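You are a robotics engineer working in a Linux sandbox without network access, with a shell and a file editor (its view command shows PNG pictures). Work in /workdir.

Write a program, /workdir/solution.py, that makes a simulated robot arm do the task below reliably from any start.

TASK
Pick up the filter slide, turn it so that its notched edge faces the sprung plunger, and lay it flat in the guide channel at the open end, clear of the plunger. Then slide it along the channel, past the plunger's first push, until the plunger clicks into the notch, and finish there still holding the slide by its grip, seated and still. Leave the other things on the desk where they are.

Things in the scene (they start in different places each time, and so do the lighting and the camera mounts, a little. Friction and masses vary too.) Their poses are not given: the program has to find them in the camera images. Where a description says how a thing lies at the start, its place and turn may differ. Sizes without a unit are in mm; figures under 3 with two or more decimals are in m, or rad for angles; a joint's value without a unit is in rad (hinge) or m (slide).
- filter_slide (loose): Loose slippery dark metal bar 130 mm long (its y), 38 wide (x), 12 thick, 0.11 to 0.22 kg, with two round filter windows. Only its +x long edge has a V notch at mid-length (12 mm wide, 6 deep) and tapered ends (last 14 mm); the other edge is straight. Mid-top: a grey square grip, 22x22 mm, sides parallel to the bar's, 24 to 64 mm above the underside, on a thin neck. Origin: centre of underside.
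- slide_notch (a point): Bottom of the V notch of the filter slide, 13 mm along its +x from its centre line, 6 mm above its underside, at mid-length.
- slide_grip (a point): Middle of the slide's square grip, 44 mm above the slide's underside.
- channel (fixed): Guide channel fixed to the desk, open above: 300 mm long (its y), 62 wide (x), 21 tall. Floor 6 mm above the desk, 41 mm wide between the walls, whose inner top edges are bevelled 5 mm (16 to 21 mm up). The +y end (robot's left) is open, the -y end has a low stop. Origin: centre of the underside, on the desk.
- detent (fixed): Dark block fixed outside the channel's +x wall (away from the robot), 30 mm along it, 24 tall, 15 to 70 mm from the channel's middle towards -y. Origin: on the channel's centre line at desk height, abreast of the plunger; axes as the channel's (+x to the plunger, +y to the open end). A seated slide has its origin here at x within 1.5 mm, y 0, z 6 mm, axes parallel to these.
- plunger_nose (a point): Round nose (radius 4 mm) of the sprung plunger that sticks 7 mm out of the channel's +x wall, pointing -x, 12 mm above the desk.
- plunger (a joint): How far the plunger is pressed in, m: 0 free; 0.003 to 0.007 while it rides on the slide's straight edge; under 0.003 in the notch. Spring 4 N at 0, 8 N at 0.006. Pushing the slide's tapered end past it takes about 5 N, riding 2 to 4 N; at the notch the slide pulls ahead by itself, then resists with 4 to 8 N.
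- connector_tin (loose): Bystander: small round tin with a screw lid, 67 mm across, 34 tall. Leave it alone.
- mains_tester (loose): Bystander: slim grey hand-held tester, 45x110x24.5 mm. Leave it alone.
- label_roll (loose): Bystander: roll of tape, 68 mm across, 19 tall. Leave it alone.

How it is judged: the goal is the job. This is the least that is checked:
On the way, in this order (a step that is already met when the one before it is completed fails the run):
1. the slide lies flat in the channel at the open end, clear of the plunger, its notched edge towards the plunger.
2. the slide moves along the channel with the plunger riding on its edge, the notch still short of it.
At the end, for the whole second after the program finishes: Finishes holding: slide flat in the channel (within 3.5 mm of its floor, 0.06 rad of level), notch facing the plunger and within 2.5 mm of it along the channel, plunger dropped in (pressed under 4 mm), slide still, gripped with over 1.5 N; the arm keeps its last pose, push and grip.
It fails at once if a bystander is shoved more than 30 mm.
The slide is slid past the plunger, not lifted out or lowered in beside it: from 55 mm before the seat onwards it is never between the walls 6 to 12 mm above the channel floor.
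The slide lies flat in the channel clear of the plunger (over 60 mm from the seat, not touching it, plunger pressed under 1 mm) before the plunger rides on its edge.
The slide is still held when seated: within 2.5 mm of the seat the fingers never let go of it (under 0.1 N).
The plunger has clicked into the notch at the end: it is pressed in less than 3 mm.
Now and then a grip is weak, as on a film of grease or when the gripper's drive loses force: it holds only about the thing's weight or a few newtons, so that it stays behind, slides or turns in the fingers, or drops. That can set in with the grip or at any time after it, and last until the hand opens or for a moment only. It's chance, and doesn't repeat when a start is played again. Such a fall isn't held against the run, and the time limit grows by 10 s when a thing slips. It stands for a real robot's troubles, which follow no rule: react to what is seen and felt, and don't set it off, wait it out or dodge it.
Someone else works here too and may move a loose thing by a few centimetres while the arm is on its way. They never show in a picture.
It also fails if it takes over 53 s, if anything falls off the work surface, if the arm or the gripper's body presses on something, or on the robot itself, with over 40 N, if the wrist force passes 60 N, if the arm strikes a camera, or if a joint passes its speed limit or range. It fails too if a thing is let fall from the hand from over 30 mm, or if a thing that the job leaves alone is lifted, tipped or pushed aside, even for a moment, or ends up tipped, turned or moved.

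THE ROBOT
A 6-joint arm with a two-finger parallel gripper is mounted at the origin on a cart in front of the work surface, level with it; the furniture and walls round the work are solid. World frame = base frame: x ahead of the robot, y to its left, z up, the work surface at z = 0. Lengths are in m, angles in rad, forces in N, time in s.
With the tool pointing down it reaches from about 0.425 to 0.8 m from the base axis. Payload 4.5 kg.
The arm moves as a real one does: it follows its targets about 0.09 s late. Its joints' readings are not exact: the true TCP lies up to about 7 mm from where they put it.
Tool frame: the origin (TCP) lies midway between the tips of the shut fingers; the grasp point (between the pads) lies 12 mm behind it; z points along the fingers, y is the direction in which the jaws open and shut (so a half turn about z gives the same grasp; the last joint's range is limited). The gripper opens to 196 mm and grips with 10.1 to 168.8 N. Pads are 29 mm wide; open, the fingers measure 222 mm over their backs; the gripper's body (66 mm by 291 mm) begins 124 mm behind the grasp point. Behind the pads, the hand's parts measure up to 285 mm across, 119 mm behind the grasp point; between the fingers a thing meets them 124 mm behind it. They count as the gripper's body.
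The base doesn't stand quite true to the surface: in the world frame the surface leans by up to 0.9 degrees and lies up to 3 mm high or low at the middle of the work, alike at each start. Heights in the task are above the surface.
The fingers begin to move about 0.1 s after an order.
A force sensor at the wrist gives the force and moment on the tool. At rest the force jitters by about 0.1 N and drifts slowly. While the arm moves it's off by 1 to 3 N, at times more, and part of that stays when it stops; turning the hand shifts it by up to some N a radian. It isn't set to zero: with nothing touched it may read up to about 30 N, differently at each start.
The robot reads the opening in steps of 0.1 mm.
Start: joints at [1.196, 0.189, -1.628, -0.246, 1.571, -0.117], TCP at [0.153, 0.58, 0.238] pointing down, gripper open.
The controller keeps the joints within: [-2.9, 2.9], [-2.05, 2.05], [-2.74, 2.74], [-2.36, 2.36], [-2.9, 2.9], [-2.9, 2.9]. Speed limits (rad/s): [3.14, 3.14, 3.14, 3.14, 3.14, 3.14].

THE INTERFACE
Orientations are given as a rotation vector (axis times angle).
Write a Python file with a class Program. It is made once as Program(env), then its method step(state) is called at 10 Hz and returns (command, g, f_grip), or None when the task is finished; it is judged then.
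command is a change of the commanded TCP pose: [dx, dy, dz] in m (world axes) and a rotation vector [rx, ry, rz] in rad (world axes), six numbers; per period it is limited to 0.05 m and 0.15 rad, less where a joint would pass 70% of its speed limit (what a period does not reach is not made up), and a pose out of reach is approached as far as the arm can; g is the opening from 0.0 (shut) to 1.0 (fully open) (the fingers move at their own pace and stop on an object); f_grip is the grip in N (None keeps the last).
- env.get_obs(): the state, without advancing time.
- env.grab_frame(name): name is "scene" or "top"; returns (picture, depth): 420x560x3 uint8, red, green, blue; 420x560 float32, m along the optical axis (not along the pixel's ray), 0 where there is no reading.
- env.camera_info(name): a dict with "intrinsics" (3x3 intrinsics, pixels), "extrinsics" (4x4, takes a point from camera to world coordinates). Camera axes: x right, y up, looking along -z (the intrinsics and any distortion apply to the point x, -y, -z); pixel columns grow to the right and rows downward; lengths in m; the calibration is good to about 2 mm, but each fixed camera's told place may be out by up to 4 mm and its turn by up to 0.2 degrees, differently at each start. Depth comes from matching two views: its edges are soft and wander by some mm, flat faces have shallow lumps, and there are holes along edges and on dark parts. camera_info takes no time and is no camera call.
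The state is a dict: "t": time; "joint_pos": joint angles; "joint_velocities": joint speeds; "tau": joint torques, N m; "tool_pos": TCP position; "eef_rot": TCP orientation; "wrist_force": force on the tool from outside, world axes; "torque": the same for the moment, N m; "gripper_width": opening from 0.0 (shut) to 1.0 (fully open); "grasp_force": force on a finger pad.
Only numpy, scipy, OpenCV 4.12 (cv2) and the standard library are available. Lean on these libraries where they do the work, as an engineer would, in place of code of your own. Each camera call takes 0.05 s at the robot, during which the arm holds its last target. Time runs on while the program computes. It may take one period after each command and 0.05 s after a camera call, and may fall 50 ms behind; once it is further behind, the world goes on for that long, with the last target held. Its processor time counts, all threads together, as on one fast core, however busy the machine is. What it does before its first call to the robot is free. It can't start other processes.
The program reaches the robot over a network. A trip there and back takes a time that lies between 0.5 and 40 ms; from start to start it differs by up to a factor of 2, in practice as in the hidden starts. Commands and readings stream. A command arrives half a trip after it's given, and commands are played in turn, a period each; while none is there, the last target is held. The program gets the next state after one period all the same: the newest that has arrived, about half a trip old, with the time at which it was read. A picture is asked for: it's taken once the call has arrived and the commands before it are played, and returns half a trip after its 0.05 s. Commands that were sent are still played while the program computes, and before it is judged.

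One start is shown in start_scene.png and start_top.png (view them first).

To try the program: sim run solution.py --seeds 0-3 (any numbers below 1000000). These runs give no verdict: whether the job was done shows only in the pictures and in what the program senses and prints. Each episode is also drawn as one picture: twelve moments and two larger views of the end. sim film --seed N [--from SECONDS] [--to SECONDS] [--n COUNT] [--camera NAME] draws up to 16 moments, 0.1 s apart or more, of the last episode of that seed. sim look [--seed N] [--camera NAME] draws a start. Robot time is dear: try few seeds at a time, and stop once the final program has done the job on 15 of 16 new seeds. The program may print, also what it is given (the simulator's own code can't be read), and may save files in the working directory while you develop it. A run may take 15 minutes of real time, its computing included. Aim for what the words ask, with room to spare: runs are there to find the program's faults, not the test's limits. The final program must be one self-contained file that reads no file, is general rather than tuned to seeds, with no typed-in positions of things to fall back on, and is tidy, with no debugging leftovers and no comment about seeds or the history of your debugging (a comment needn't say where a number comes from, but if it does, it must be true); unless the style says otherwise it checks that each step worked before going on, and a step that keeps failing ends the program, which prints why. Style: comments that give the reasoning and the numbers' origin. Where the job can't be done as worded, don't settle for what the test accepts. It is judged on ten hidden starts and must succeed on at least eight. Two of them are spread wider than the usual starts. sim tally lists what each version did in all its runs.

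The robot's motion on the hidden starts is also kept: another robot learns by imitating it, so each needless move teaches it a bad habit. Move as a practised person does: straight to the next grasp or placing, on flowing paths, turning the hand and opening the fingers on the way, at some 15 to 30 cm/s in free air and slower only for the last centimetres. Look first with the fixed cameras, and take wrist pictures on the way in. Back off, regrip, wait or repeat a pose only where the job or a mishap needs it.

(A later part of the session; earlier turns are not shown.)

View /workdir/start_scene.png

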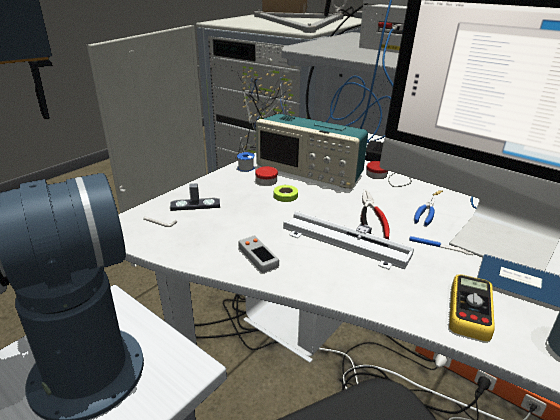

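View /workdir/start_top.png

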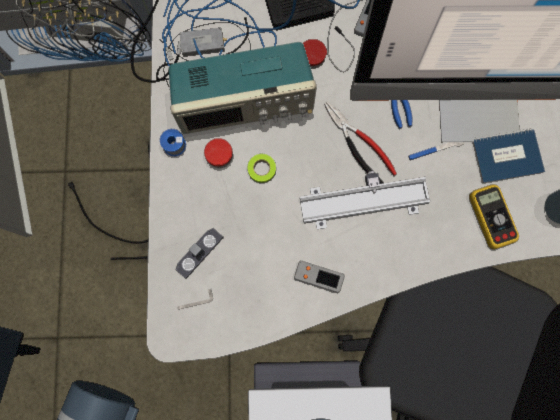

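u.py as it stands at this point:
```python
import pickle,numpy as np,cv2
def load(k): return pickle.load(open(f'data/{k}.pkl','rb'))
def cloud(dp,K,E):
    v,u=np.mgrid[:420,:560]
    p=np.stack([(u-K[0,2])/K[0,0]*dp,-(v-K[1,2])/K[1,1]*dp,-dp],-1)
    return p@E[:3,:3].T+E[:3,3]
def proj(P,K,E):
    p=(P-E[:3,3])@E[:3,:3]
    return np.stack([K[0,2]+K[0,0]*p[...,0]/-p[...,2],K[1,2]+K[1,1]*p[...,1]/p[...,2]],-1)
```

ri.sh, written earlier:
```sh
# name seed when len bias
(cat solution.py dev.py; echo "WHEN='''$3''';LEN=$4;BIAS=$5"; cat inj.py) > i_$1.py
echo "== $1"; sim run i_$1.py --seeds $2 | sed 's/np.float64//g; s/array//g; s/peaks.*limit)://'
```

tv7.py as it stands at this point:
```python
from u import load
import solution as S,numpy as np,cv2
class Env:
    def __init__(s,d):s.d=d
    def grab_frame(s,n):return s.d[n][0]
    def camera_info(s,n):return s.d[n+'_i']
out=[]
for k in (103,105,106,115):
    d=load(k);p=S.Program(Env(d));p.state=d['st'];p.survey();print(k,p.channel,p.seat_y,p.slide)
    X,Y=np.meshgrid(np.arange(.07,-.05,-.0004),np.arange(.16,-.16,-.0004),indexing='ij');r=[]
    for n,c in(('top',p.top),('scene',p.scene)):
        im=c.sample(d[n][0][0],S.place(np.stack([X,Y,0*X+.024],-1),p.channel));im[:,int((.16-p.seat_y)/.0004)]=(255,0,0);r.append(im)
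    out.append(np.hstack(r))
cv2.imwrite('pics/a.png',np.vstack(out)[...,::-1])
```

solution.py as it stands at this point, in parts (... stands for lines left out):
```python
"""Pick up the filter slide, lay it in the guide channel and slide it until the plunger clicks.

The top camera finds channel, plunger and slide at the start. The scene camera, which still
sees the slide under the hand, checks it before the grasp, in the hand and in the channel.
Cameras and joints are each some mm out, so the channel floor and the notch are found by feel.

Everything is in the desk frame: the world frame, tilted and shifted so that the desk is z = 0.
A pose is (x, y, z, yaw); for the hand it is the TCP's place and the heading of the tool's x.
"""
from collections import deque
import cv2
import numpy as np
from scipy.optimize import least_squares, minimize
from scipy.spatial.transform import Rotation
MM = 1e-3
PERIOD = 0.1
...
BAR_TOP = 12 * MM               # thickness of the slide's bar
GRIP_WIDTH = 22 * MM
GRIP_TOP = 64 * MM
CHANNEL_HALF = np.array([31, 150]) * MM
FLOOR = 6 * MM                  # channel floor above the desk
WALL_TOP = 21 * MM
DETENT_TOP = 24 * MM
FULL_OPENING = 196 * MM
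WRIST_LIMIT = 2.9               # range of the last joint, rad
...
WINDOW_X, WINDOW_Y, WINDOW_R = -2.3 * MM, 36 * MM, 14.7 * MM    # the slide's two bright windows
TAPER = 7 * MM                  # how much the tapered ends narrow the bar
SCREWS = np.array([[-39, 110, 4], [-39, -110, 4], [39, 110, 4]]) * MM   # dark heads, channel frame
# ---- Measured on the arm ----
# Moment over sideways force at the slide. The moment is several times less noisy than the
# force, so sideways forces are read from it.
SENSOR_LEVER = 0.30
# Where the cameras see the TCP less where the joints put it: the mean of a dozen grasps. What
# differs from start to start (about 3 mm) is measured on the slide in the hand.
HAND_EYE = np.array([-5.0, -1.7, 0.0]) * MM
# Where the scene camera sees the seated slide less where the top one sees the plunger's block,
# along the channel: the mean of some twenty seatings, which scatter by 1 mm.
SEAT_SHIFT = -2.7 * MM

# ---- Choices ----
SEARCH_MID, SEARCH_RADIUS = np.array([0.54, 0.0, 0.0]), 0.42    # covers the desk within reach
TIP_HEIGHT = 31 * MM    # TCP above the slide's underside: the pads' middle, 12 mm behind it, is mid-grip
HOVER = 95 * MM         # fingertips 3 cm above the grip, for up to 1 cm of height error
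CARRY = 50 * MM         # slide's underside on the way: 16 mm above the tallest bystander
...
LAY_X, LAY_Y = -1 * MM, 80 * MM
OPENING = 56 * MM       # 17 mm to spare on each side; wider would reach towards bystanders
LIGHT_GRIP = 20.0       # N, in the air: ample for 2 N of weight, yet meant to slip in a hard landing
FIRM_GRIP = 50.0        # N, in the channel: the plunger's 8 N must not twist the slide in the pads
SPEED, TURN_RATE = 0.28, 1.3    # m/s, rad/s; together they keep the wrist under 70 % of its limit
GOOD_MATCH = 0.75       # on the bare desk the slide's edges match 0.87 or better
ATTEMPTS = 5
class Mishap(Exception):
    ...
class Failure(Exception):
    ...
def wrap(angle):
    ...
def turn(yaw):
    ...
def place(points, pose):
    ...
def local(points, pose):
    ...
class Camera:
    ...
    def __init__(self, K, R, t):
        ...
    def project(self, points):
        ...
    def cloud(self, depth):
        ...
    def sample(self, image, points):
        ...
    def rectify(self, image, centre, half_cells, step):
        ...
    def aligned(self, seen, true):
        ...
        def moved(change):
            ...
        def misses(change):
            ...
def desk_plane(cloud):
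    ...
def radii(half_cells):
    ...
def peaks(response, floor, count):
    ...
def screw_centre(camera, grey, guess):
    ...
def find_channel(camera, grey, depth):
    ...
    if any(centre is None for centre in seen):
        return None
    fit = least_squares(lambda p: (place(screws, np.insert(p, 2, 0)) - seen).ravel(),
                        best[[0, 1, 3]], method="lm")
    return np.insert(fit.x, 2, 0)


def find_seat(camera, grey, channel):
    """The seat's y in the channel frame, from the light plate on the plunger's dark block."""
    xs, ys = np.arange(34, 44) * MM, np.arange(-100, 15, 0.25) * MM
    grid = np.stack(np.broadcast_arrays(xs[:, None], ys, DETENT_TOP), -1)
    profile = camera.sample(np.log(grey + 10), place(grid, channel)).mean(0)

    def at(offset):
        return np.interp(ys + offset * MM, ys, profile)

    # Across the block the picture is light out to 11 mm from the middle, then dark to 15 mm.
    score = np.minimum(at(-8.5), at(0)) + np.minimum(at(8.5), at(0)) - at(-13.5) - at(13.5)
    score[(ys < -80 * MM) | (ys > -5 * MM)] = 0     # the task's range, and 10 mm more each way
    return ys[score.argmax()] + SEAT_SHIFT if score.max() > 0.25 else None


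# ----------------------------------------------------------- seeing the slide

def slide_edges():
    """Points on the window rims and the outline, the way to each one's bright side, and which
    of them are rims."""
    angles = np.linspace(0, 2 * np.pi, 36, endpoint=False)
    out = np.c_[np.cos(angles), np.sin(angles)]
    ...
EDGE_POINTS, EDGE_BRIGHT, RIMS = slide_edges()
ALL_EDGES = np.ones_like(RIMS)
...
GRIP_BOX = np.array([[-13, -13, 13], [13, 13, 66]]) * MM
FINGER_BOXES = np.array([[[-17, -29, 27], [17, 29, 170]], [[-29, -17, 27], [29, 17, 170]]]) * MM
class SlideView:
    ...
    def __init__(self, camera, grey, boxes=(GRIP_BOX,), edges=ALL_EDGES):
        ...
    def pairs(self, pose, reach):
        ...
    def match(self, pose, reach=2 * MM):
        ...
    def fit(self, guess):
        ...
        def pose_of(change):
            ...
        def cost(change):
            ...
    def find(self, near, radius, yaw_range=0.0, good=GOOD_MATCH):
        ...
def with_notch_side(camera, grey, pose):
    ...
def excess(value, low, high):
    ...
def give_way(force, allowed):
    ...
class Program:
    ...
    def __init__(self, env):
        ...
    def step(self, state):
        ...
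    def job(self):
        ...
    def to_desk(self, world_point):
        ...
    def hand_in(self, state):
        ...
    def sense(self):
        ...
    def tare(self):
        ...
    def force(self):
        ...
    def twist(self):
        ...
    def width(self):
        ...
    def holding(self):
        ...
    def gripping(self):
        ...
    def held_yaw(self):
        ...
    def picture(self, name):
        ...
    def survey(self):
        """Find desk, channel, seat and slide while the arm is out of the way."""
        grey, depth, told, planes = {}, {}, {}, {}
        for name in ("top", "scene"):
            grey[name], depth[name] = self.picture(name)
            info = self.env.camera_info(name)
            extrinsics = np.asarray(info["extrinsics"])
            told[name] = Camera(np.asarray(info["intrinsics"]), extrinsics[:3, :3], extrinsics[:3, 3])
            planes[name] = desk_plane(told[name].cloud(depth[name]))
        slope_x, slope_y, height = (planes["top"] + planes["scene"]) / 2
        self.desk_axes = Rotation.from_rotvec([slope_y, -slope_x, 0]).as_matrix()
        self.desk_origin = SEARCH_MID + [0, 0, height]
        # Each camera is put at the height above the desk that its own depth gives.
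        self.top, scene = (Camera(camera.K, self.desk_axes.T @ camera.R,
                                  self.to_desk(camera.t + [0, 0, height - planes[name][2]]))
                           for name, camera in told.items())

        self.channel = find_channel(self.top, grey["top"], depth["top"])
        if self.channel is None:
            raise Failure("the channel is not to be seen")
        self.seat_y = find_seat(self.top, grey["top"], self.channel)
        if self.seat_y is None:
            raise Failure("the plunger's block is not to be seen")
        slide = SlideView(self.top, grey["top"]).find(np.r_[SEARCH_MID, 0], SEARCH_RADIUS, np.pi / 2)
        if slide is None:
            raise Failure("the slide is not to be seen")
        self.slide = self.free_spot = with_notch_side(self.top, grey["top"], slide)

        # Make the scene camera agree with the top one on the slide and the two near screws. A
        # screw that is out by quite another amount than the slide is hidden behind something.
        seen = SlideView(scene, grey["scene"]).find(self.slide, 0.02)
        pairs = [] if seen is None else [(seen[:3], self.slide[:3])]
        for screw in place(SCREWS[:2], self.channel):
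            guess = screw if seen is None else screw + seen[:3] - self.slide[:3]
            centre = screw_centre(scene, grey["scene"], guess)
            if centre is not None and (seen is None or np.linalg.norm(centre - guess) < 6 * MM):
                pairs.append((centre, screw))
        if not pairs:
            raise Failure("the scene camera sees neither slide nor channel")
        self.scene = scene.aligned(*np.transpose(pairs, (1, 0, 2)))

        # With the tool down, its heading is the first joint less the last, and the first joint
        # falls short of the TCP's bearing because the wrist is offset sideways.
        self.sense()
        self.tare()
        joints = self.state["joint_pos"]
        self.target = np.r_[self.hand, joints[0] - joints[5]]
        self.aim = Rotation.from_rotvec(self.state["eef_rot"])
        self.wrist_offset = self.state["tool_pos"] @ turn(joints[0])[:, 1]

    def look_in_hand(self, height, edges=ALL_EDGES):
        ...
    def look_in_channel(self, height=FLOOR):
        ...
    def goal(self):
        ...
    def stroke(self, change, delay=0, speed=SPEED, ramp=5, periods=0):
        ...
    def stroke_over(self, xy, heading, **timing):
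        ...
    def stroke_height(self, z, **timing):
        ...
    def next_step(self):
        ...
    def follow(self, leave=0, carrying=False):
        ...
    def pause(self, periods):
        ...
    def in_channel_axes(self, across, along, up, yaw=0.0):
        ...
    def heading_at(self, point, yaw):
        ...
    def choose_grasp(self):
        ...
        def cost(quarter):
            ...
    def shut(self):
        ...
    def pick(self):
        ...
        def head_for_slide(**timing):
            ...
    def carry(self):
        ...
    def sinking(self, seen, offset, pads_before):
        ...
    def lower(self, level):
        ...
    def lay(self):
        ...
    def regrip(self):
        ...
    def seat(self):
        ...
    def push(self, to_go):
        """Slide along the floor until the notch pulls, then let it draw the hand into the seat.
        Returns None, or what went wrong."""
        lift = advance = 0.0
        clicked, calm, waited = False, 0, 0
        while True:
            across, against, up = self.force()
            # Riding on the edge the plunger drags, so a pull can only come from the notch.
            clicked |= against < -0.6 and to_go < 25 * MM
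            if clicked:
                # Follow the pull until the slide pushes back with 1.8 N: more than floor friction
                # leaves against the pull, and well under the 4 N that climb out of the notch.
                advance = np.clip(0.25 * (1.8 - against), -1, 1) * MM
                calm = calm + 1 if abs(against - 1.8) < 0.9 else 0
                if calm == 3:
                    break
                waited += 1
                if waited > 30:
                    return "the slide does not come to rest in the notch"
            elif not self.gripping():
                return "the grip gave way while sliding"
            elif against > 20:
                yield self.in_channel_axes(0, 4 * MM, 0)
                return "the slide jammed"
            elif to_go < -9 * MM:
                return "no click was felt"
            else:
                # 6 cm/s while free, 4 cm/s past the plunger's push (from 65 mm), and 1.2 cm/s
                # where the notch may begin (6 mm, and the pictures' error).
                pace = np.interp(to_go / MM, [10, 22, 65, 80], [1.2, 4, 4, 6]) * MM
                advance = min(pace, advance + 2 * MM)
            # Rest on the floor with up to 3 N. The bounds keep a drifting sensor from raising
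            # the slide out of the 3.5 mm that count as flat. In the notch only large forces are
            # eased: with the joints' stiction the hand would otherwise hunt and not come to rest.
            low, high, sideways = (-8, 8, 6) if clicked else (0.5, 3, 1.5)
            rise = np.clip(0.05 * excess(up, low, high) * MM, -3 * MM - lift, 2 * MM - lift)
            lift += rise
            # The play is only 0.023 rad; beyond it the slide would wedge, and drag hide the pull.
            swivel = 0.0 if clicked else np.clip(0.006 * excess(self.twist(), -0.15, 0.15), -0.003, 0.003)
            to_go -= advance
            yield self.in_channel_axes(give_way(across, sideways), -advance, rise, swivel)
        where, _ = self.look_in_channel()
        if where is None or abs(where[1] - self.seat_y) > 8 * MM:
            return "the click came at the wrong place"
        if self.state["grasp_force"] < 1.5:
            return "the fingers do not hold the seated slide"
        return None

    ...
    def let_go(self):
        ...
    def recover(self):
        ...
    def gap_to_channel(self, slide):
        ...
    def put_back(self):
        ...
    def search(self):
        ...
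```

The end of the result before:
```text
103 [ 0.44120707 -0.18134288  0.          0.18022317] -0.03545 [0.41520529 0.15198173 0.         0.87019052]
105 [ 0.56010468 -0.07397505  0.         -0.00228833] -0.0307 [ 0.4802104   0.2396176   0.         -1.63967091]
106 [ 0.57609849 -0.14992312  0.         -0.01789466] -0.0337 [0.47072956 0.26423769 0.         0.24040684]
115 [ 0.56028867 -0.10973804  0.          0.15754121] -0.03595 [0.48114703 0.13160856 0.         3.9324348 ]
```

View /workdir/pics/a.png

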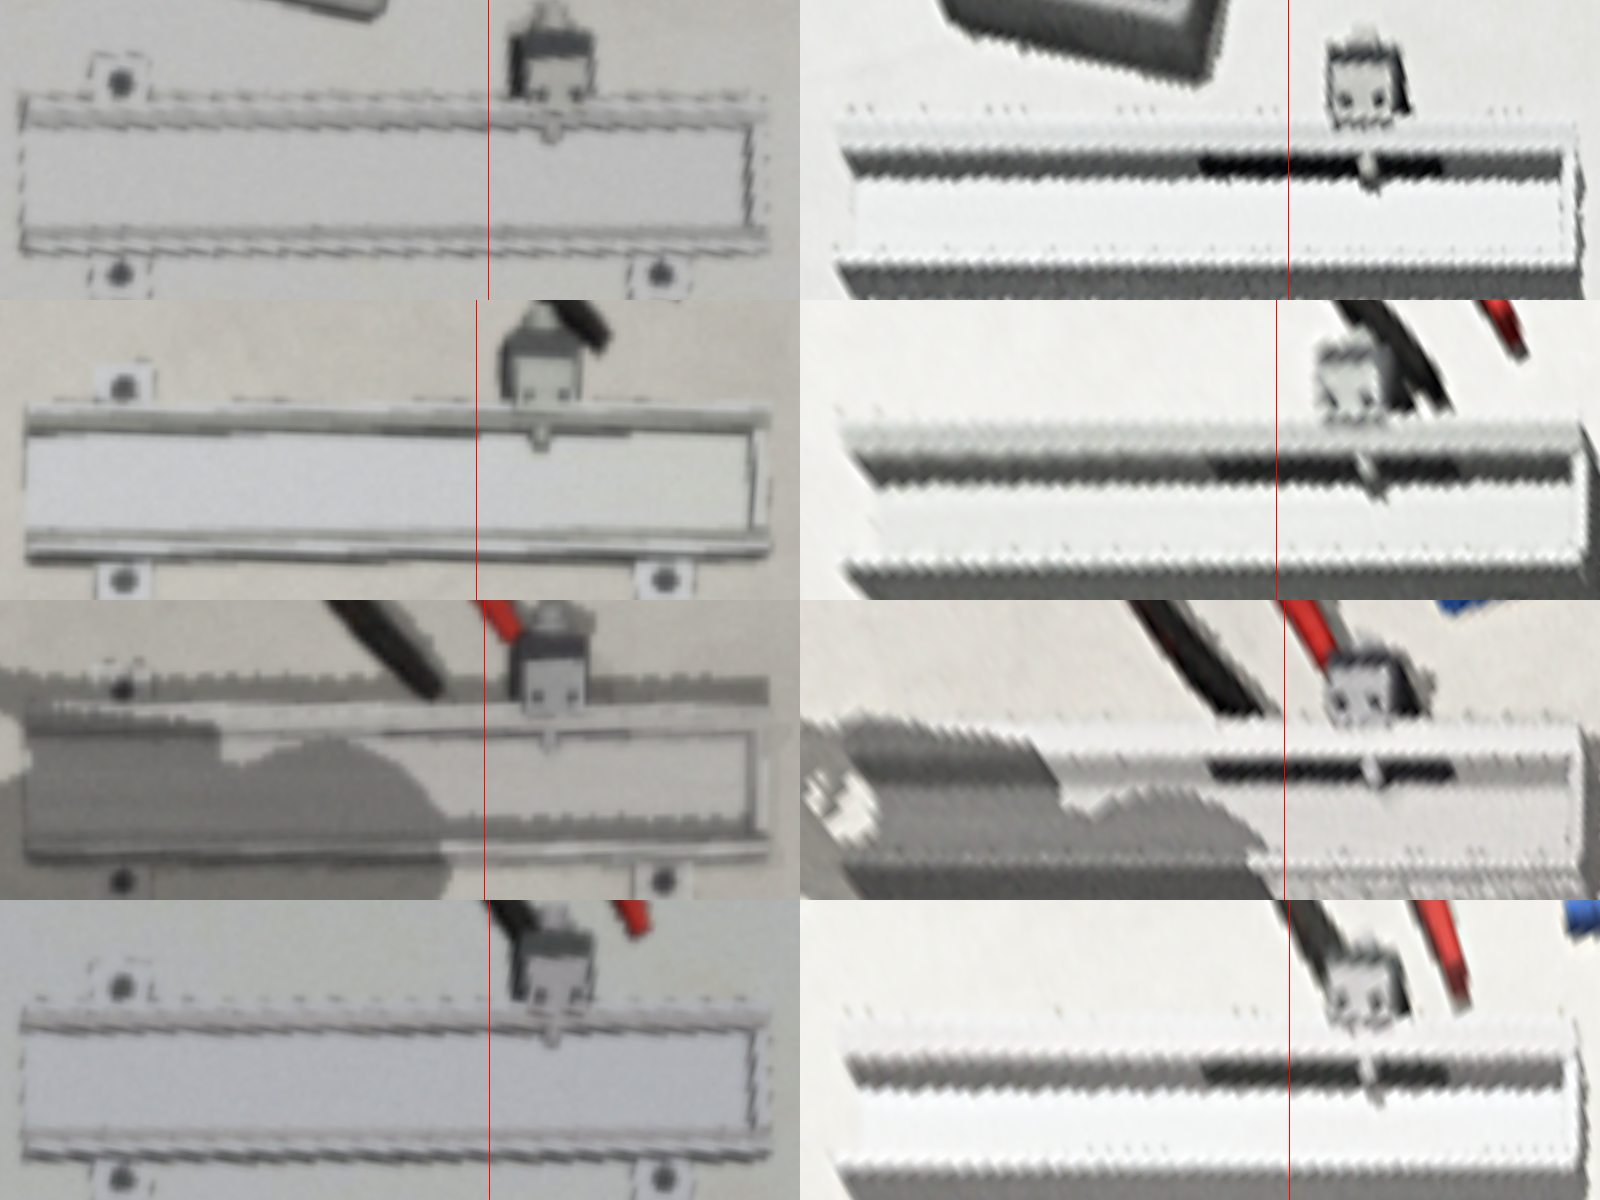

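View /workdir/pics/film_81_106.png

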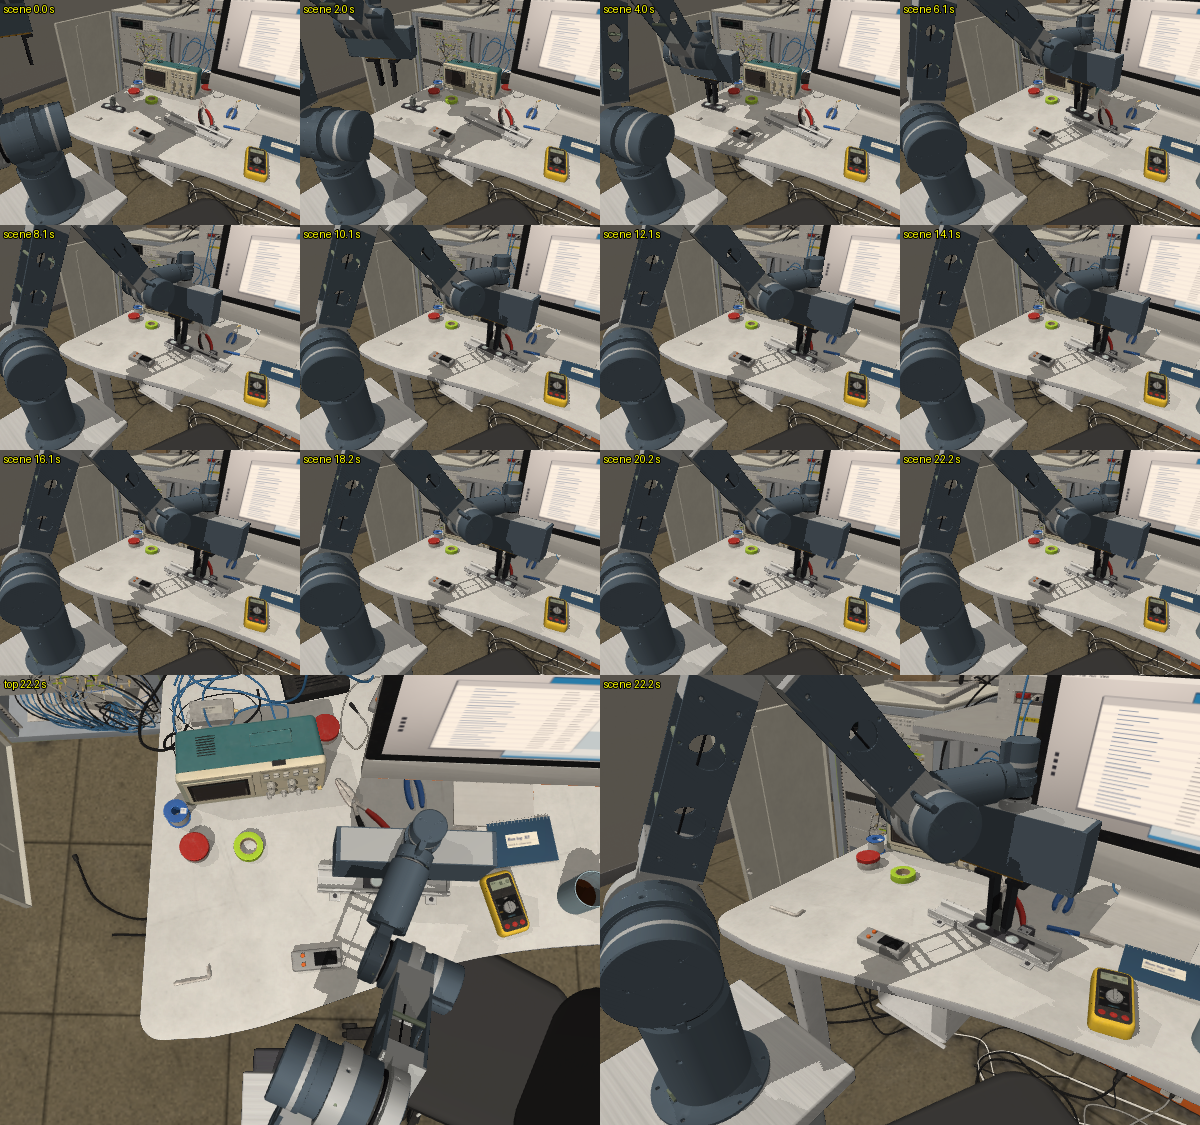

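```bash
cd /workdir; cat > tv8.py <<'E'
from u import load
import solution as S,numpy as np,cv2
from solution import MM,place
class Env:
    def __init__(s,d):s.d=d
    def grab_frame(s,n):return s.d[n][0]
    def camera_info(s,n):return s.d[n+'_i']
ys=np.arange(-110,25,.25)*MM
def prof(c,g,ch,xs,zs):
    grid=np.stack(np.broadcast_arrays(np.array(xs)[:,None]*MM,ys,np.array(zs)[:,None]*MM),-1)
    p=c.sample(np.log(g+10),place(grid,ch)).mean(0)
    return lambda *o:np.mean([np.interp(ys+a*MM,ys,p) for a in o],0)
def best(sc):
    sc=sc.copy();sc[(ys<-80*MM)|(ys>-5*MM)]=-9;i=sc.argmax();o=sc[abs(ys-ys[i])>6*MM].max();return '%6.1f %.2f %5.2f'%(ys[i]*1e3,sc[i],o)
A=[];B=[]
for k in list(range(24))+[103,105,106,115]:
    d=load(k);p=S.Program(Env(d));p.state=d['st'];p.survey();gt,gs=p.picture('top')[0],p.picture('scene')[0]
    a=prof(p.top,gt,p.channel,range(34,44),[24]);b=prof(p.top,gt,p.channel,range(50,56),[24])
    c=prof(p.top,gt,p.channel,range(40,46),[24])
    t=np.minimum.reduce([c(-8,-5)-a(-13.5),c(5,8)-a(13.5),c(-8,-4)-b(-8,-4),c(4,8)-b(4,8)])
    n=prof(p.scene,gs,p.channel,[20.5,19,17.5],[12,12.5,13]);w=prof(p.scene,gs,p.channel,[20.5]*3,[10,11,12])
    s=n(-1,0,1)-np.maximum(w(-12,-10,-8),w(8,10,12))
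    print(k,'old %6.1f'%(p.seat_y*1e3+2.7),'| top',best(t),'| scene',best(s),'| sum',best(t+s))
E
python3 tv8.py
```

```text
0 old  -43.8 | top  -44.2 0.36  0.01 | scene  -45.5 1.78  0.23 | sum  -45.5 2.08  0.23
1 old  -18.5 | top  -18.8 0.39  0.01 | scene  -19.0 1.01  0.05 | sum  -19.0 1.40  0.04
2 old  -44.5 | top  -45.8 0.23  0.08 | scene  -47.8 1.44  0.20 | sum  -46.5 1.59  0.14
3 old  -28.5 | top  -28.8 0.52 -0.00 | scene  -29.0 1.62  0.20 | sum  -28.8 2.13  0.20
4 old  -48.0 | top  -48.5 0.32  0.00 | scene  -48.8 1.23  0.07 | sum  -48.8 1.55  0.07
5 old  -46.5 | top  -47.5 0.42  0.00 | scene  -49.2 2.12  0.30 | sum  -48.0 2.45  0.29
6 old  -33.5 | top  -34.2 0.30  0.00 | scene  -35.8 1.15  0.05 | sum  -34.5 1.41  0.04
7 old  -20.5 | top  -19.0 0.72  0.05 | scene  -20.5 2.03  0.35 | sum  -19.0 2.69  0.33
8 old  -46.5 | top  -47.2 0.36  0.00 | scene  -48.5 1.16  0.16 | sum  -48.0 1.51  0.15
9 old  -20.3 | top  -20.8 0.37  0.00 | scene  -22.0 1.24  0.14 | sum  -21.2 1.58  0.14
10 old  -61.0 | top  -62.2 0.16  0.01 | scene  -63.0 1.09  0.06 | sum  -62.8 1.24  0.05
11 old  -16.5 | top  -16.8 0.35  0.00 | scene  -18.2 1.86  0.25 | sum  -17.2 2.14  0.25
12 old  -17.0 | top  -17.5 0.54 -0.00 | scene  -17.8 1.56  0.06 | sum  -17.8 2.09  0.05
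13 old  -56.0 | top  -57.0 0.44  0.00 | scene  -57.2 2.35  0.20 | sum  -57.2 2.79  0.20
14 old  -37.2 | top  -38.2 0.20  0.01 | scene  -40.2 0.96  0.11 | sum  -39.2 1.06  0.09
15 old  -46.0 | top  -48.5 0.28  0.01 | scene  -48.8 1.74  0.19 | sum  -48.2 2.02  0.13
16 old  -61.0 | top  -62.0 0.33  0.00 | scene  -61.0 2.38  0.29 | sum  -61.2 2.68  0.29
17 old  -66.0 | top  -68.5 0.35  0.00 | scene  -68.5 2.13  0.20 | sum  -68.5 2.48  0.16
18 old  -38.0 | top  -38.5 0.34  0.01 | scene  -38.5 1.07  0.03 | sum  -38.5 1.42  0.03
19 old  -29.5 | top  -30.0 0.36 -0.00 | scene  -31.0 2.07  0.17 | sum  -30.5 2.37  0.08
20 old  -65.2 | top  -66.2 0.24  0.06 | scene  -68.5 1.21  0.15 | sum  -66.5 1.31  0.13
21 old  -14.5 | top  -15.2 0.25  0.00 | scene  -16.8 2.06  0.11 | sum  -16.2 2.23  0.10
22 old  -13.2 | top  -14.2 0.42  0.00 | scene  -15.2 1.05  0.07 | sum  -14.2 1.42  0.07
23 old  -22.0 | top  -23.0 0.44  0.02 | scene  -21.2 1.10  0.10 | sum  -22.5 1.48  0.09
103 old  -32.8 | top  -62.5 0.28  0.00 | scene  -63.2 1.87  0.28 | sum  -63.0 2.12  0.28
105 old  -28.0 | top  -58.0 0.23  0.00 | scene  -58.5 1.41  0.16 | sum  -58.0 1.64  0.16
106 old  -31.0 | top  -61.2 0.41  0.04 | scene  -61.5 1.07  0.19 | sum  -61.2 1.48  0.12
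115 old  -33.2 | top  -62.0 0.28  0.01 | scene  -62.8 1.11  0.17 | sum  -62.2 1.39  0.13
```

```bash
cd /workdir; python3 - <<'E'
s=open('solution.py').read()
def R(a,b,n=1):
    global s
    assert s.count(a)==n,(a,s.count(a))
    s=s.replace(a,b)
a=s.index("def find_seat");b=s.index("# ----------------------------------------------------------- seeing the slide")
s=s[:a]+'''def find_seat(top, top_grey, scene, scene_grey, channel):
    """The seat's y in the channel frame, from the plunger as both cameras see it, or None."""
    ys = np.arange(-80, -5, 0.25) * MM      # the task's range, and 10 mm more each way

    def light(camera, grey, xs, offsets, z):
        """Mean log brightness of a patch (mm, channel frame) beside each candidate y."""
        patch = np.array([(x, offset, z) for x in xs for offset in offsets]) * MM
        points = patch[:, None] + np.outer(ys, [0, 1, 0])
        return np.log(camera.sample(grey, place(points, channel)) + 10).mean(0)

    def block(xs, offsets):
        return light(top, top_grey, xs, offsets, DETENT_TOP / MM)

    # From above, the block is a light plate with a dark rim on both sides and behind it. Each
    # part must show: the bare desk beside the block also borders on a dark rim.
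    contrasts = []
    for side in (-1, 1):
        plate = block(range(40, 46), [5 * side, 8 * side])
        contrasts += [plate - block(range(34, 44), [13.5 * side]),
                      plate - block(range(50, 56), [4 * side, 8 * side])]
    # From the side, the nose is a bright spot in the dark slot of the far wall.
    nose = light(scene, scene_grey, [17.5, 19, 20.5], [-1, 0, 1], 12.5)
    slot = [light(scene, scene_grey, [20.5], side * np.array([8, 10, 12]), 11) for side in (-1, 1)]
    score = np.min(contrasts, axis=0) + nose - np.max(slot, axis=0)
    # In sample pictures the plunger scored over 1, and other places under 0.4.
    return ys[score.argmax()] + SEAT_SHIFT if score.max() > 0.5 else None


'''+s[b:]
R('''        self.seat_y = find_seat(self.top, grey["top"], self.channel)
        if self.seat_y is None:
            raise Failure("the plunger's block is not to be seen")
''','')
R('''(1, 0, 2)))
''','''(1, 0, 2)))
        self.seat_y = find_seat(self.top, grey["top"], self.scene, grey["scene"], self.channel)
        if self.seat_y is None:
            raise Failure("the plunger is not to be seen")
''')
R('''# Where the scene camera sees the seated slide less where the top one sees the plunger's block,
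# along the channel: the mean of some twenty seatings, which scatter by 1 mm.
SEAT_SHIFT = -2.7 * MM''','''# Where the seated slide is seen less where the plunger is seen, along the channel: the mean of
# some twenty seatings, which scatter by 1 mm.
SEAT_SHIFT = -1.6 * MM''')
R("clicked, calm, waited = False, 0, 0","riding, clicked, calm, waited = False, False, 0, 0")
R('''            # Riding on the edge the plunger drags, so a pull can only come from the notch.
            clicked |= against < -0.6 and to_go < 25 * MM
''','''            # Riding on the edge the plunger drags; a pull after that can only come from the notch.
            riding |= against > 1 and to_go < 50 * MM
            clicked |= riding and against < -0.6 and to_go < 25 * MM
''')
R('''The top camera finds channel, plunger and slide at the start.''','''The fixed cameras find channel, plunger and slide at the start.''')
R('''The scene camera, which still
sees the slide under the hand, checks it before the grasp, in the hand and in the channel.''','''The scene camera, which
still sees the slide under the hand, checks it before the grasp, in the hand and in the channel.''')
open('solution.py','w').write(s)
E
python3 tv8.py | cut -c1-14 | tr '\n' ' '; cat solution.py dev.py > e.py; for s in 103 105-106 115; do sim run e.py --seeds $s | grep -v drawn | sed 's/np.float64//g; s/array//g; s/peaks.*limit)://'; done
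# run-up path: mislead the seat estimate's first try by loosening the grip right at the notch
bash ri.sh K 8 "tag.startswith('seat') and y<9" 3 0
```

```text
0 old  -43.9 | 1 old  -17.9 | 2 old  -45.4 | 3 old  -27.7 | 4 old  -47.6 | 5 old  -46.9 | 6 old  -33.4 | 7 old  -17.9 | 8 old  -46.6 | 9 old  -20.2 | 10 old  -61.7  11 old  -16.7  12 old  -16.4  13 old  -56.1  14 old  -37.9  15 old  -47.6  16 old  -59.9  17 old  -67.2  18 old  -37.4  19 old  -29.4  20 old  -65.4  21 old  -14.9  22 old  -13.1  23 old  -21.4  103 old  -61.9 105 old  -56.9 106 old  -60.1 115 old  -61.1 seed 103: ran (15.26 s, 0.21 s of it while the program computed)
   {'wrist_N': 11.93, 'joint_speed': 0.21}; upsets: ['filter_slide was moved 18 mm at 1.7 s']
  printed:
      look 3.8 (([ 27.4, 318.8,   0. ]), ([-3.6,  2.6]), (0.001))
      look 5.6 (([-2.3, 88.3, 50.7]), ([-6.2,  8.4]), (-0.001))
      look 8.3 (([-0. , 79.9,  6. ]), ([-6.2,  8.4]), (-0.013))
      look 13.9 (([ -2.6, -65.4,   6. ]), ([-6.8, 10. ]), (-0.017))
    The slide is seated: the plunger clicked into the notch.
      log 441_181 quarter 0 seat -64.6 F [-1.1  2.1  2.4  0.7] gf 50.0
1 run
seed 105: ran (15.59 s, 0.28 s of it while the program computed)
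   {'wrist_N': 9.27, 'joint_speed': 0.51}; upsets: ['filter_slide was moved 29 mm at 2.3 s']
  printed:
      look 4.4 (([-57.1, 333.1,   0. ]), ([ 2.3, -1.1]), (0.009))
      look 6.5 (([ 4.4, 89.3, 51.2]), ([7.9, 6.5]), (-0.033))
      look 9.2 (([ 0.7, 80.1,  6. ]), ([8.8, 6.2]), (-0.037))
      look 14.2 (([  0. , -59.6,   6. ]), ([9.2, 8. ]), (-0.021))
    The slide is seated: the plunger clicked into the notch.
      log 560_74 quarter 0 seat -59.6 F [-1.3  1.7  0.2  1.1] gf 50.0
seed 106: ran (14.6 s, 0.38 s of it while the program computed)
   {'wrist_N': 9.73, 'joint_speed': 0.16}
  printed:
      look 3.8 (([-111.7,  408. ,    0. ]), ([ 0.7, -4.8]), (-0.02))
      look 5.9 (([-5. , 84.1, 50.9]), ([-2.7, -2.2]), (-0.019))
      look 8.7 (([ 0. , 79.9,  6. ]), ([-2.4, -2.6]), (-0.014))
      look 13.2 (([ -2.4, -63.6,   6. ]), ([-2.1, -0.6]), (-0.042))
    The slide is seated: the plunger clicked into the notch.
      log 576_150 quarter 0 seat -62.9 F [0.6 2.6 0.6 0.1] gf 49.9
2 run
seed 115: ran (16.87 s, 0.23 s of it while the program computed)
   {'wrist_N': 5.99, 'joint_speed': 0.45}
  printed:
      look 4.8 (([-39.5, 250.9,   0. ]), ([ 0.4, -0.3]), (0.001))
      look 7.7 (([-4.6, 80.6, 50.7]), ([-2.9, -1.1]), (-0.008))
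      look 10.3 (([-0.7, 80. ,  6. ]), ([-3.3, -1.5]), (0.003))
      look 15.5 (([ -1. , -63.6,   6. ]), ([-3.2,  0.1]), (0.005))
    The slide is seated: the plunger clicked into the notch.
      log 560_110 quarter 0 seat -63.9 F [0.3 1.1 0.4 0.9] gf 50.0
1 run
== K
seed 8: ran (16.24 s, 0.33 s of it while the program computed)
   {'wrist_N': 8.65, 'joint_speed': 0.35}; upsets: ['filter_slide was moved 16 mm at 2.1 s']
  printed:
      look 3.9 (([-16.7, 321.4,   0. ]), ([-0.4, -0.9]), (-0.002))
      look 7.2 (([-2.6, 78.9, 51.1]), ([-1.8, -3.5]), (0.022))
      look 9.8 (([ 0.6, 81. ,  6. ]), ([-1.1, -2.7]), (0.002))
      inject 13.0833 [ -0. -41.  38.]
      look 14.9 (([ -2.1, -49. ,   6. ]), ([-1.6, -3.9]), (-0.006))
    The slide is seated: the plunger clicked into the notch.
      log 538_82 quarter 3 seat -49.4 F [-1.6  2.3  6.2  0.1] gf 50.0
seed 8 drawn, picture: /workdir/pics/film_90_8.png
1 run
```

```bash
cd /workdir; sim run solution.py --seeds 200-215 | sed 's/peaks.*limit)://' | grep -v printed:
```

```text
seed 200: ran (14.42 s, 0.28 s of it while the program computed)
   {'wrist_N': 8.17, 'joint_speed': 0.47}
    The slide is seated: the plunger clicked into the notch.
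seed 201: ran (16.9 s, 0.3 s of it while the program computed)
   {'wrist_N': 13.14, 'joint_speed': 0.53}
    4.6 s: the slide slipped out of the fingers.
    The slide is seated: the plunger clicked into the notch.
seed 202: ran (16.37 s, 0.25 s of it while the program computed)
   {'wrist_N': 6.53, 'joint_speed': 0.48}
    The slide is seated: the plunger clicked into the notch.
seed 203: ran (14.65 s, 0.3 s of it while the program computed)
   {'wrist_N': 9.13, 'joint_speed': 0.16}; upsets: ['filter_slide was moved 23 mm at 2.2 s']
    The slide is seated: the plunger clicked into the notch.
seed 204: ran (14.77 s, 0.26 s of it while the program computed)
   {'wrist_N': 9.61, 'joint_speed': 0.18}
    The slide is seated: the plunger clicked into the notch.
seed 205: ran (15.02 s, 0.29 s of it while the program computed)
   {'wrist_N': 9.16, 'joint_speed': 0.28}; upsets: ['filter_slide was moved 21 mm at 1.9 s']
    The slide is seated: the plunger clicked into the notch.
seed 206: ran (14.76 s, 0.24 s of it while the program computed)
   {'wrist_N': 7.85, 'joint_speed': 0.25}; upsets: ['filter_slide was moved 22 mm at 2.0 s']
    The slide is seated: the plunger clicked into the notch.
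seed 207: ran (14.37 s, 0.26 s of it while the program computed)
   {'wrist_N': 8.58, 'joint_speed': 0.54}; upsets: ['filter_slide was moved 16 mm at 1.6 s']
    The slide is seated: the plunger clicked into the notch.
seed 208: ran (13.82 s, 0.17 s of it while the program computed)
   {'wrist_N': 10.23, 'joint_speed': 0.18}
    The slide is seated: the plunger clicked into the notch.
seed 209: ran (18.66 s, 0.21 s of it while the program computed)
   {'wrist_N': 6.4, 'joint_speed': 0.35}
    4.4 s: the slide slipped out of the fingers.
    The slide is seated: the plunger clicked into the notch.
seed 210: ran (16.61 s, 0.28 s of it while the program computed)
   {'wrist_N': 7.17, 'joint_speed': 0.38}; upsets: ['filter_slide was moved 23 mm at 2.4 s']
    The slide is seated: the plunger clicked into the notch.
seed 211: ran (16.71 s, 0.29 s of it while the program computed)
   {'wrist_N': 6.36, 'joint_speed': 0.37}; upsets: ['filter_slide was moved 22 mm at 2.3 s']
    The slide is seated: the plunger clicked into the notch.
seed 212: ran (15.27 s, 0.23 s of it while the program computed)
   {'wrist_N': 10.28, 'joint_speed': 0.17}
    The slide is seated: the plunger clicked into the notch.
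seed 213: ran (15.21 s, 0.3 s of it while the program computed)
   {'wrist_N': 7.26, 'joint_speed': 0.4}
    The slide is seated: the plunger clicked into the notch.
seed 214: ran (15.16 s, 0.31 s of it while the program computed)
   {'wrist_N': 7.0, 'joint_speed': 0.34}; upsets: ['filter_slide was moved 24 mm at 2.1 s']
    The slide is seated: the plunger clicked into the notch.
seed 215: ran (14.87 s, 0.33 s of it while the program computed)
   {'wrist_N': 9.36, 'joint_speed': 0.49}; upsets: ['filter_slide was moved 25 mm at 2.1 s']
    The slide is seated: the plunger clicked into the notch.
seed 200 drawn, picture: /workdir/pics/film_106_200.png
seed 201 drawn, picture: /workdir/pics/film_106_201.png
seed 202 drawn, picture: /workdir/pics/film_106_202.png
seed 203 drawn, picture: /workdir/pics/film_106_203.png
seed 204 drawn, picture: /workdir/pics/film_106_204.png
seed 205 drawn, picture: /workdir/pics/film_106_205.png
seed 206 drawn, picture: /workdir/pics/film_106_206.png
seed 207 drawn, picture: /workdir/pics/film_106_207.png
seed 208 drawn, picture: /workdir/pics/film_106_208.png
seed 209 drawn, picture: /workdir/pics/film_106_209.png
seed 210 drawn, picture: /workdir/pics/film_106_210.png
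seed 211 drawn, picture: /workdir/pics/film_106_211.png
seed 212 drawn, picture: /workdir/pics/film_106_212.png
seed 213 drawn, picture: /workdir/pics/film_106_213.png
seed 214 drawn, picture: /workdir/pics/film_106_214.png
seed 215 drawn, picture: /workdir/pics/film_106_215.png
16 run
```

```bash
cd /workdir; python3 - <<'E'
import cv2,numpy as np
o=[cv2.resize(cv2.imread(f'pics/film_106_{s}.png')[840:1030,830:1130],None,fx=1.55,fy=1.55,interpolation=cv2.INTER_CUBIC) for s in range(200,216)]
cv2.imwrite('pics/a.png',np.vstack([np.hstack(o[i:i+4]) for i in range(0,16,4)]))
E
sim tally | tail -8; grep -n -i "seed\|debug\|open(" solution.py; awk 'length>112' solution.py | wc -l; sed -n 1,66p solution.py
```

View /workdir/pics/a.png

View /workdir/pics/film_106_209.png

```text
version 18, i_J.py: 1 runs, on seeds 2; peak wrist force 25 N, highest fall 5 mm, largest shift of a thing to be left alone 0 mm
version 19, i_B.py: 1 runs, on seeds 4; peak wrist force 10 N, highest fall 0 mm, largest shift of a thing to be left alone 0 mm
version 20, e.py: 8 runs, on seeds 14-21; peak wrist force 24 N, highest fall 0 mm, largest shift of a thing to be left alone 0 mm
version 21, e.py: 2 runs, on seeds 1,14; peak wrist force 18 N, highest fall 0 mm, largest shift of a thing to be left alone 0 mm
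version 22, solution.py: 16 runs, on seeds 100-115; peak wrist force 13 N, highest fall 0 mm, largest shift of a thing to be left alone 0 mm
version 23, e.py: 4 runs, on seeds 103,105-106,115; peak wrist force 12 N, highest fall 0 mm, largest shift of a thing to be left alone 0 mm
version 24, i_K.py: 1 runs, on seeds 8; peak wrist force 9 N, highest fall 0 mm, largest shift of a thing to be left alone 0 mm
version 25, solution.py as it stands: 16 runs, on seeds 200-215; peak wrist force 13 N, highest fall 0 mm, largest shift of a thing to be left alone 0 mm
0
"""Pick up the filter slide, lay it in the guide channel and slide it until the plunger clicks.

The fixed cameras find channel, plunger and slide at the start. The scene camera, which
still sees the slide under the hand, checks it before the grasp, in the hand and in the channel.
Cameras and joints are each some mm out, so the channel floor and the notch are found by feel.

Everything is in the desk frame: the world frame, tilted and shifted so that the desk is z = 0.
A pose is (x, y, z, yaw); for the hand it is the TCP's place and the heading of the tool's x.
"""
from collections import deque

import cv2
import numpy as np
from scipy.optimize import least_squares, minimize
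from scipy.spatial.transform import Rotation

MM = 1e-3
PERIOD = 0.1

# ---- Given in the task ----
BAR_TOP = 12 * MM               # thickness of the slide's bar
GRIP_WIDTH = 22 * MM
GRIP_TOP = 64 * MM
CHANNEL_HALF = np.array([31, 150]) * MM
FLOOR = 6 * MM                  # channel floor above the desk
WALL_TOP = 21 * MM
DETENT_TOP = 24 * MM
FULL_OPENING = 196 * MM
WRIST_LIMIT = 2.9               # range of the last joint, rad

# ---- Measured in rectified camera pictures ----
WINDOW_X, WINDOW_Y, WINDOW_R = -2.3 * MM, 36 * MM, 14.7 * MM    # the slide's two bright windows
TAPER = 7 * MM                  # how much the tapered ends narrow the bar
SCREWS = np.array([[-39, 110, 4], [-39, -110, 4], [39, 110, 4]]) * MM   # dark heads, channel frame

# ---- Measured on the arm ----
# Moment over sideways force at the slide. The moment is several times less noisy than the
# force, so sideways forces are read from it.
SENSOR_LEVER = 0.30
# Where the cameras see the TCP less where the joints put it: the mean of a dozen grasps. What
# differs from start to start (about 3 mm) is measured on the slide in the hand.
HAND_EYE = np.array([-5.0, -1.7, 0.0]) * MM
# Where the seated slide is seen less where the plunger is seen, along the channel: the mean of
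# some twenty seatings, which scatter by 1 mm.
SEAT_SHIFT = -1.6 * MM

# ---- Choices ----
SEARCH_MID, SEARCH_RADIUS = np.array([0.54, 0.0, 0.0]), 0.42    # covers the desk within reach
TIP_HEIGHT = 31 * MM    # TCP above the slide's underside: the pads' middle, 12 mm behind it, is mid-grip
HOVER = 95 * MM         # fingertips 3 cm above the grip, for up to 1 cm of height error
CARRY = 50 * MM         # slide's underside on the way: 16 mm above the tallest bystander
# Where the slide is laid: its end 5 mm inside the open end, its middle 95 mm or more from the
# seat, and a little towards the wall that the plunger is going to press it against.
LAY_X, LAY_Y = -1 * MM, 80 * MM
OPENING = 56 * MM       # 17 mm to spare on each side; wider would reach towards bystanders
LIGHT_GRIP = 20.0       # N, in the air: ample for 2 N of weight, yet meant to slip in a hard landing
FIRM_GRIP = 50.0        # N, in the channel: the plunger's 8 N must not twist the slide in the pads
SPEED, TURN_RATE = 0.28, 1.3    # m/s, rad/s; together they keep the wrist under 70 % of its limit
GOOD_MATCH = 0.75       # on the bare desk the slide's edges match 0.87 or better
ATTEMPTS = 5


class Mishap(Exception):
    """A step went wrong in a way that another try may mend."""
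```

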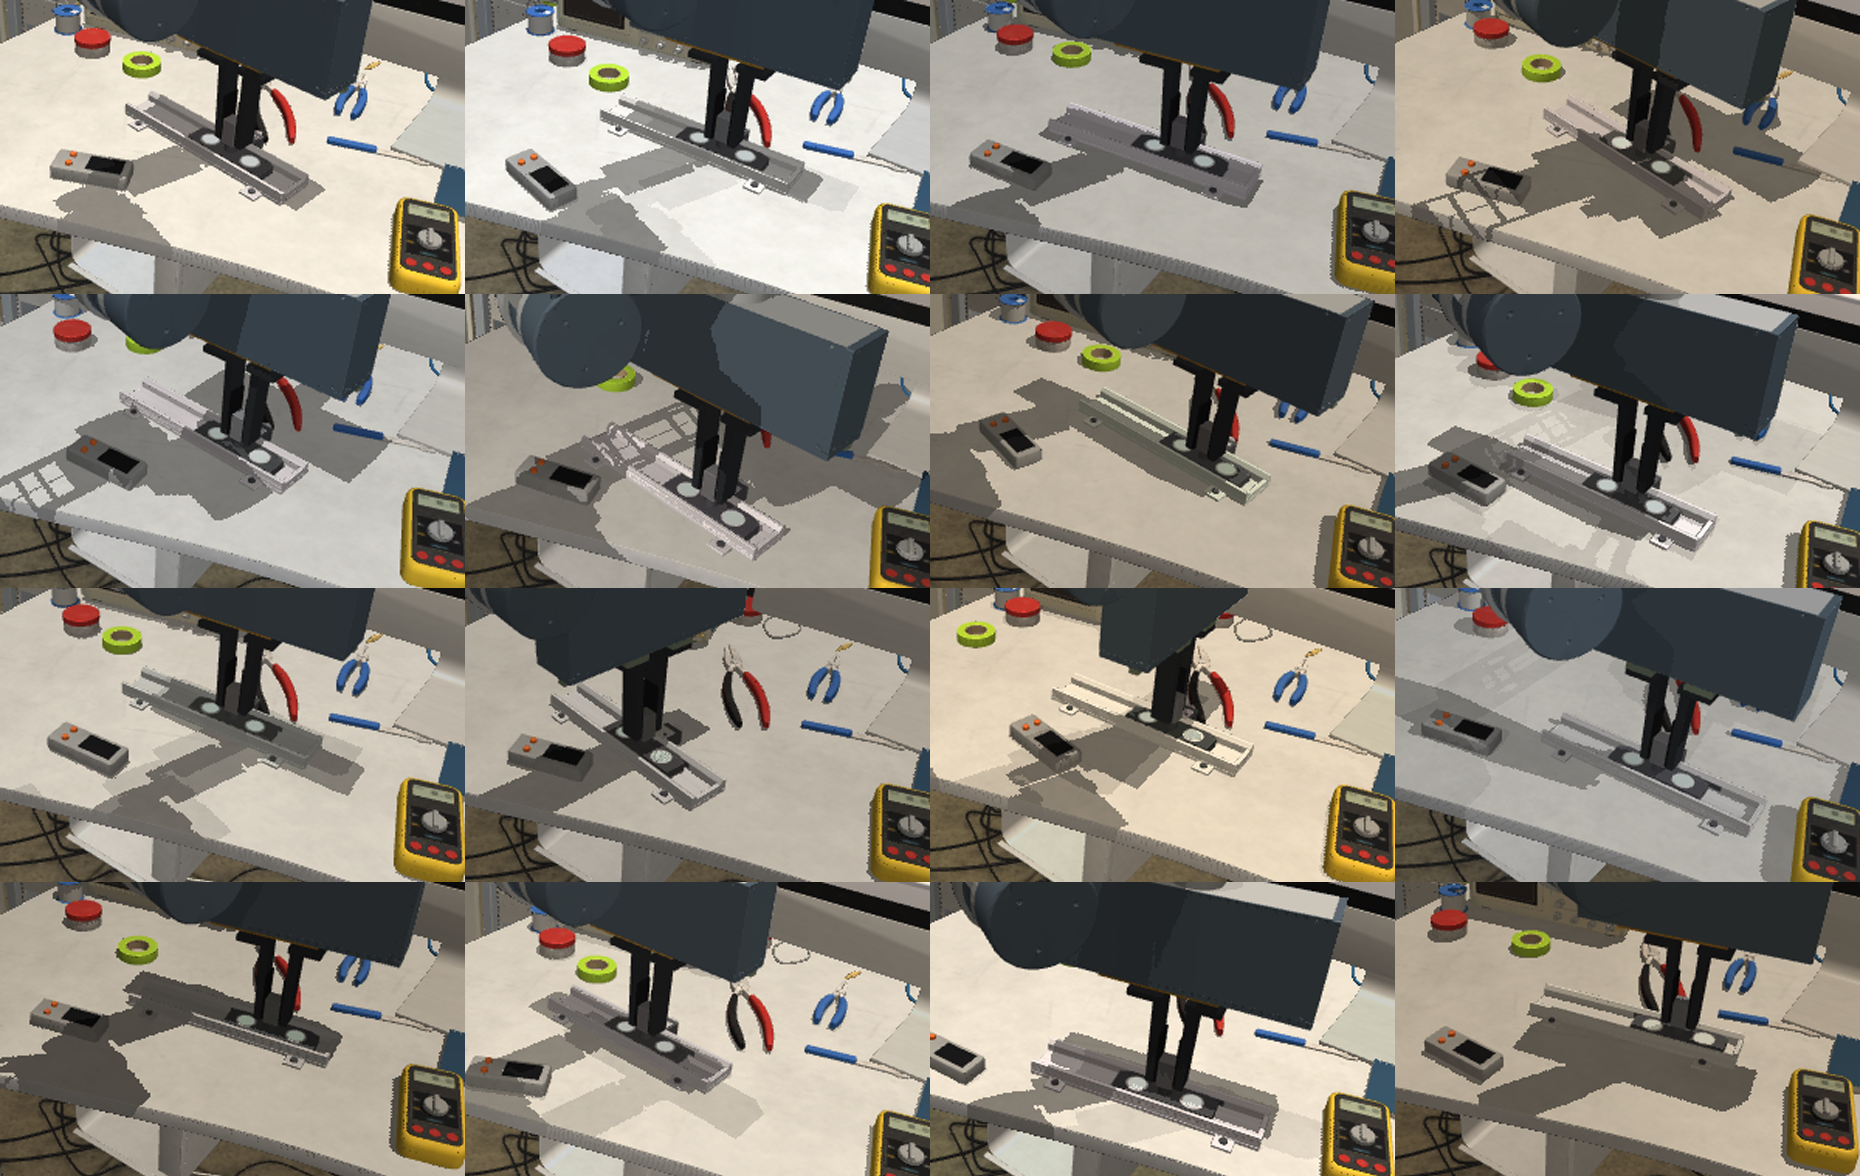

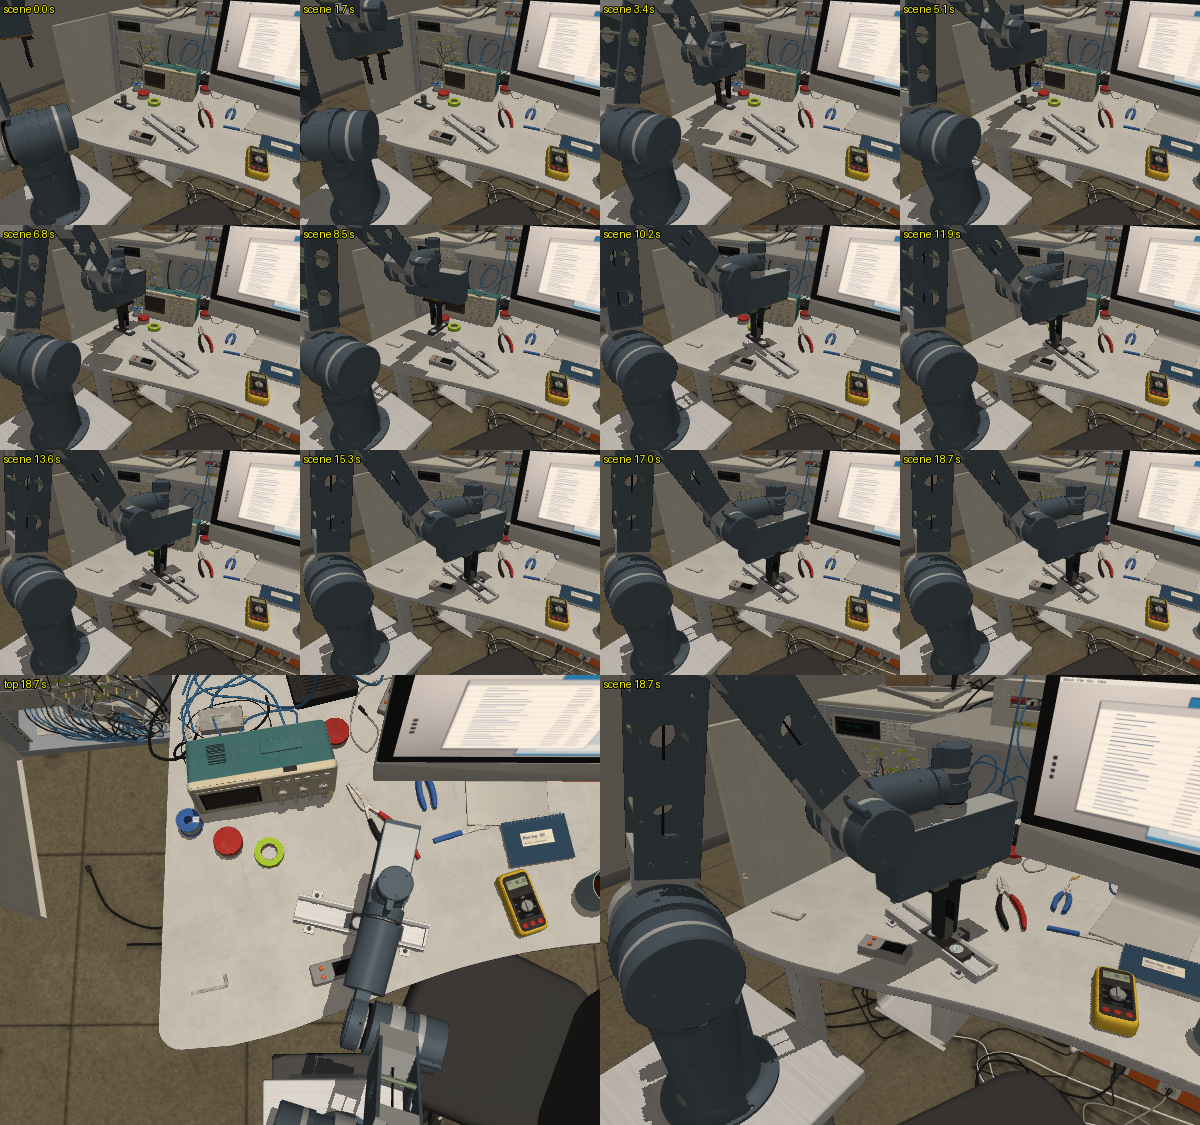

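```bash
cd /workdir; sim tally | cut -c1-190; rm -f i_*.py e.py s2.py
```

```text
versions 1-13: 53 runs
version 14, i_F.py: 1 runs, on seeds 0; peak wrist force 16 N, highest fall 0 mm, largest shift of a thing to be left alone 0 mm
version 15, i_I.py: 1 runs, on seeds 11; peak wrist force 10 N, highest fall 4 mm, largest shift of a thing to be left alone 0 mm
version 16, i_D.py: 1 runs, on seeds 9; peak wrist force 11 N, highest fall 22 mm, largest shift of a thing to be left alone 0 mm
version 17, i_E.py: 1 runs, on seeds 13; peak wrist force 7 N, highest fall 18 mm, largest shift of a thing to be left alone 0 mm
version 18, i_J.py: 1 runs, on seeds 2; peak wrist force 25 N, highest fall 5 mm, largest shift of a thing to be left alone 0 mm
version 19, i_B.py: 1 runs, on seeds 4; peak wrist force 10 N, highest fall 0 mm, largest shift of a thing to be left alone 0 mm
version 20, e.py: 8 runs, on seeds 14-21; peak wrist force 24 N, highest fall 0 mm, largest shift of a thing to be left alone 0 mm
version 21, e.py: 2 runs, on seeds 1,14; peak wrist force 18 N, highest fall 0 mm, largest shift of a thing to be left alone 0 mm
version 22, solution.py: 16 runs, on seeds 100-115; peak wrist force 13 N, highest fall 0 mm, largest shift of a thing to be left alone 0 mm
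version 23, e.py: 4 runs, on seeds 103,105-106,115; peak wrist force 12 N, highest fall 0 mm, largest shift of a thing to be left alone 0 mm
version 24, i_K.py: 1 runs, on seeds 8; peak wrist force 9 N, highest fall 0 mm, largest shift of a thing to be left alone 0 mm
version 25, solution.py as it stands: 16 runs, on seeds 200-215; peak wrist force 13 N, highest fall 0 mm, largest shift of a thing to be left alone 0 mm
```

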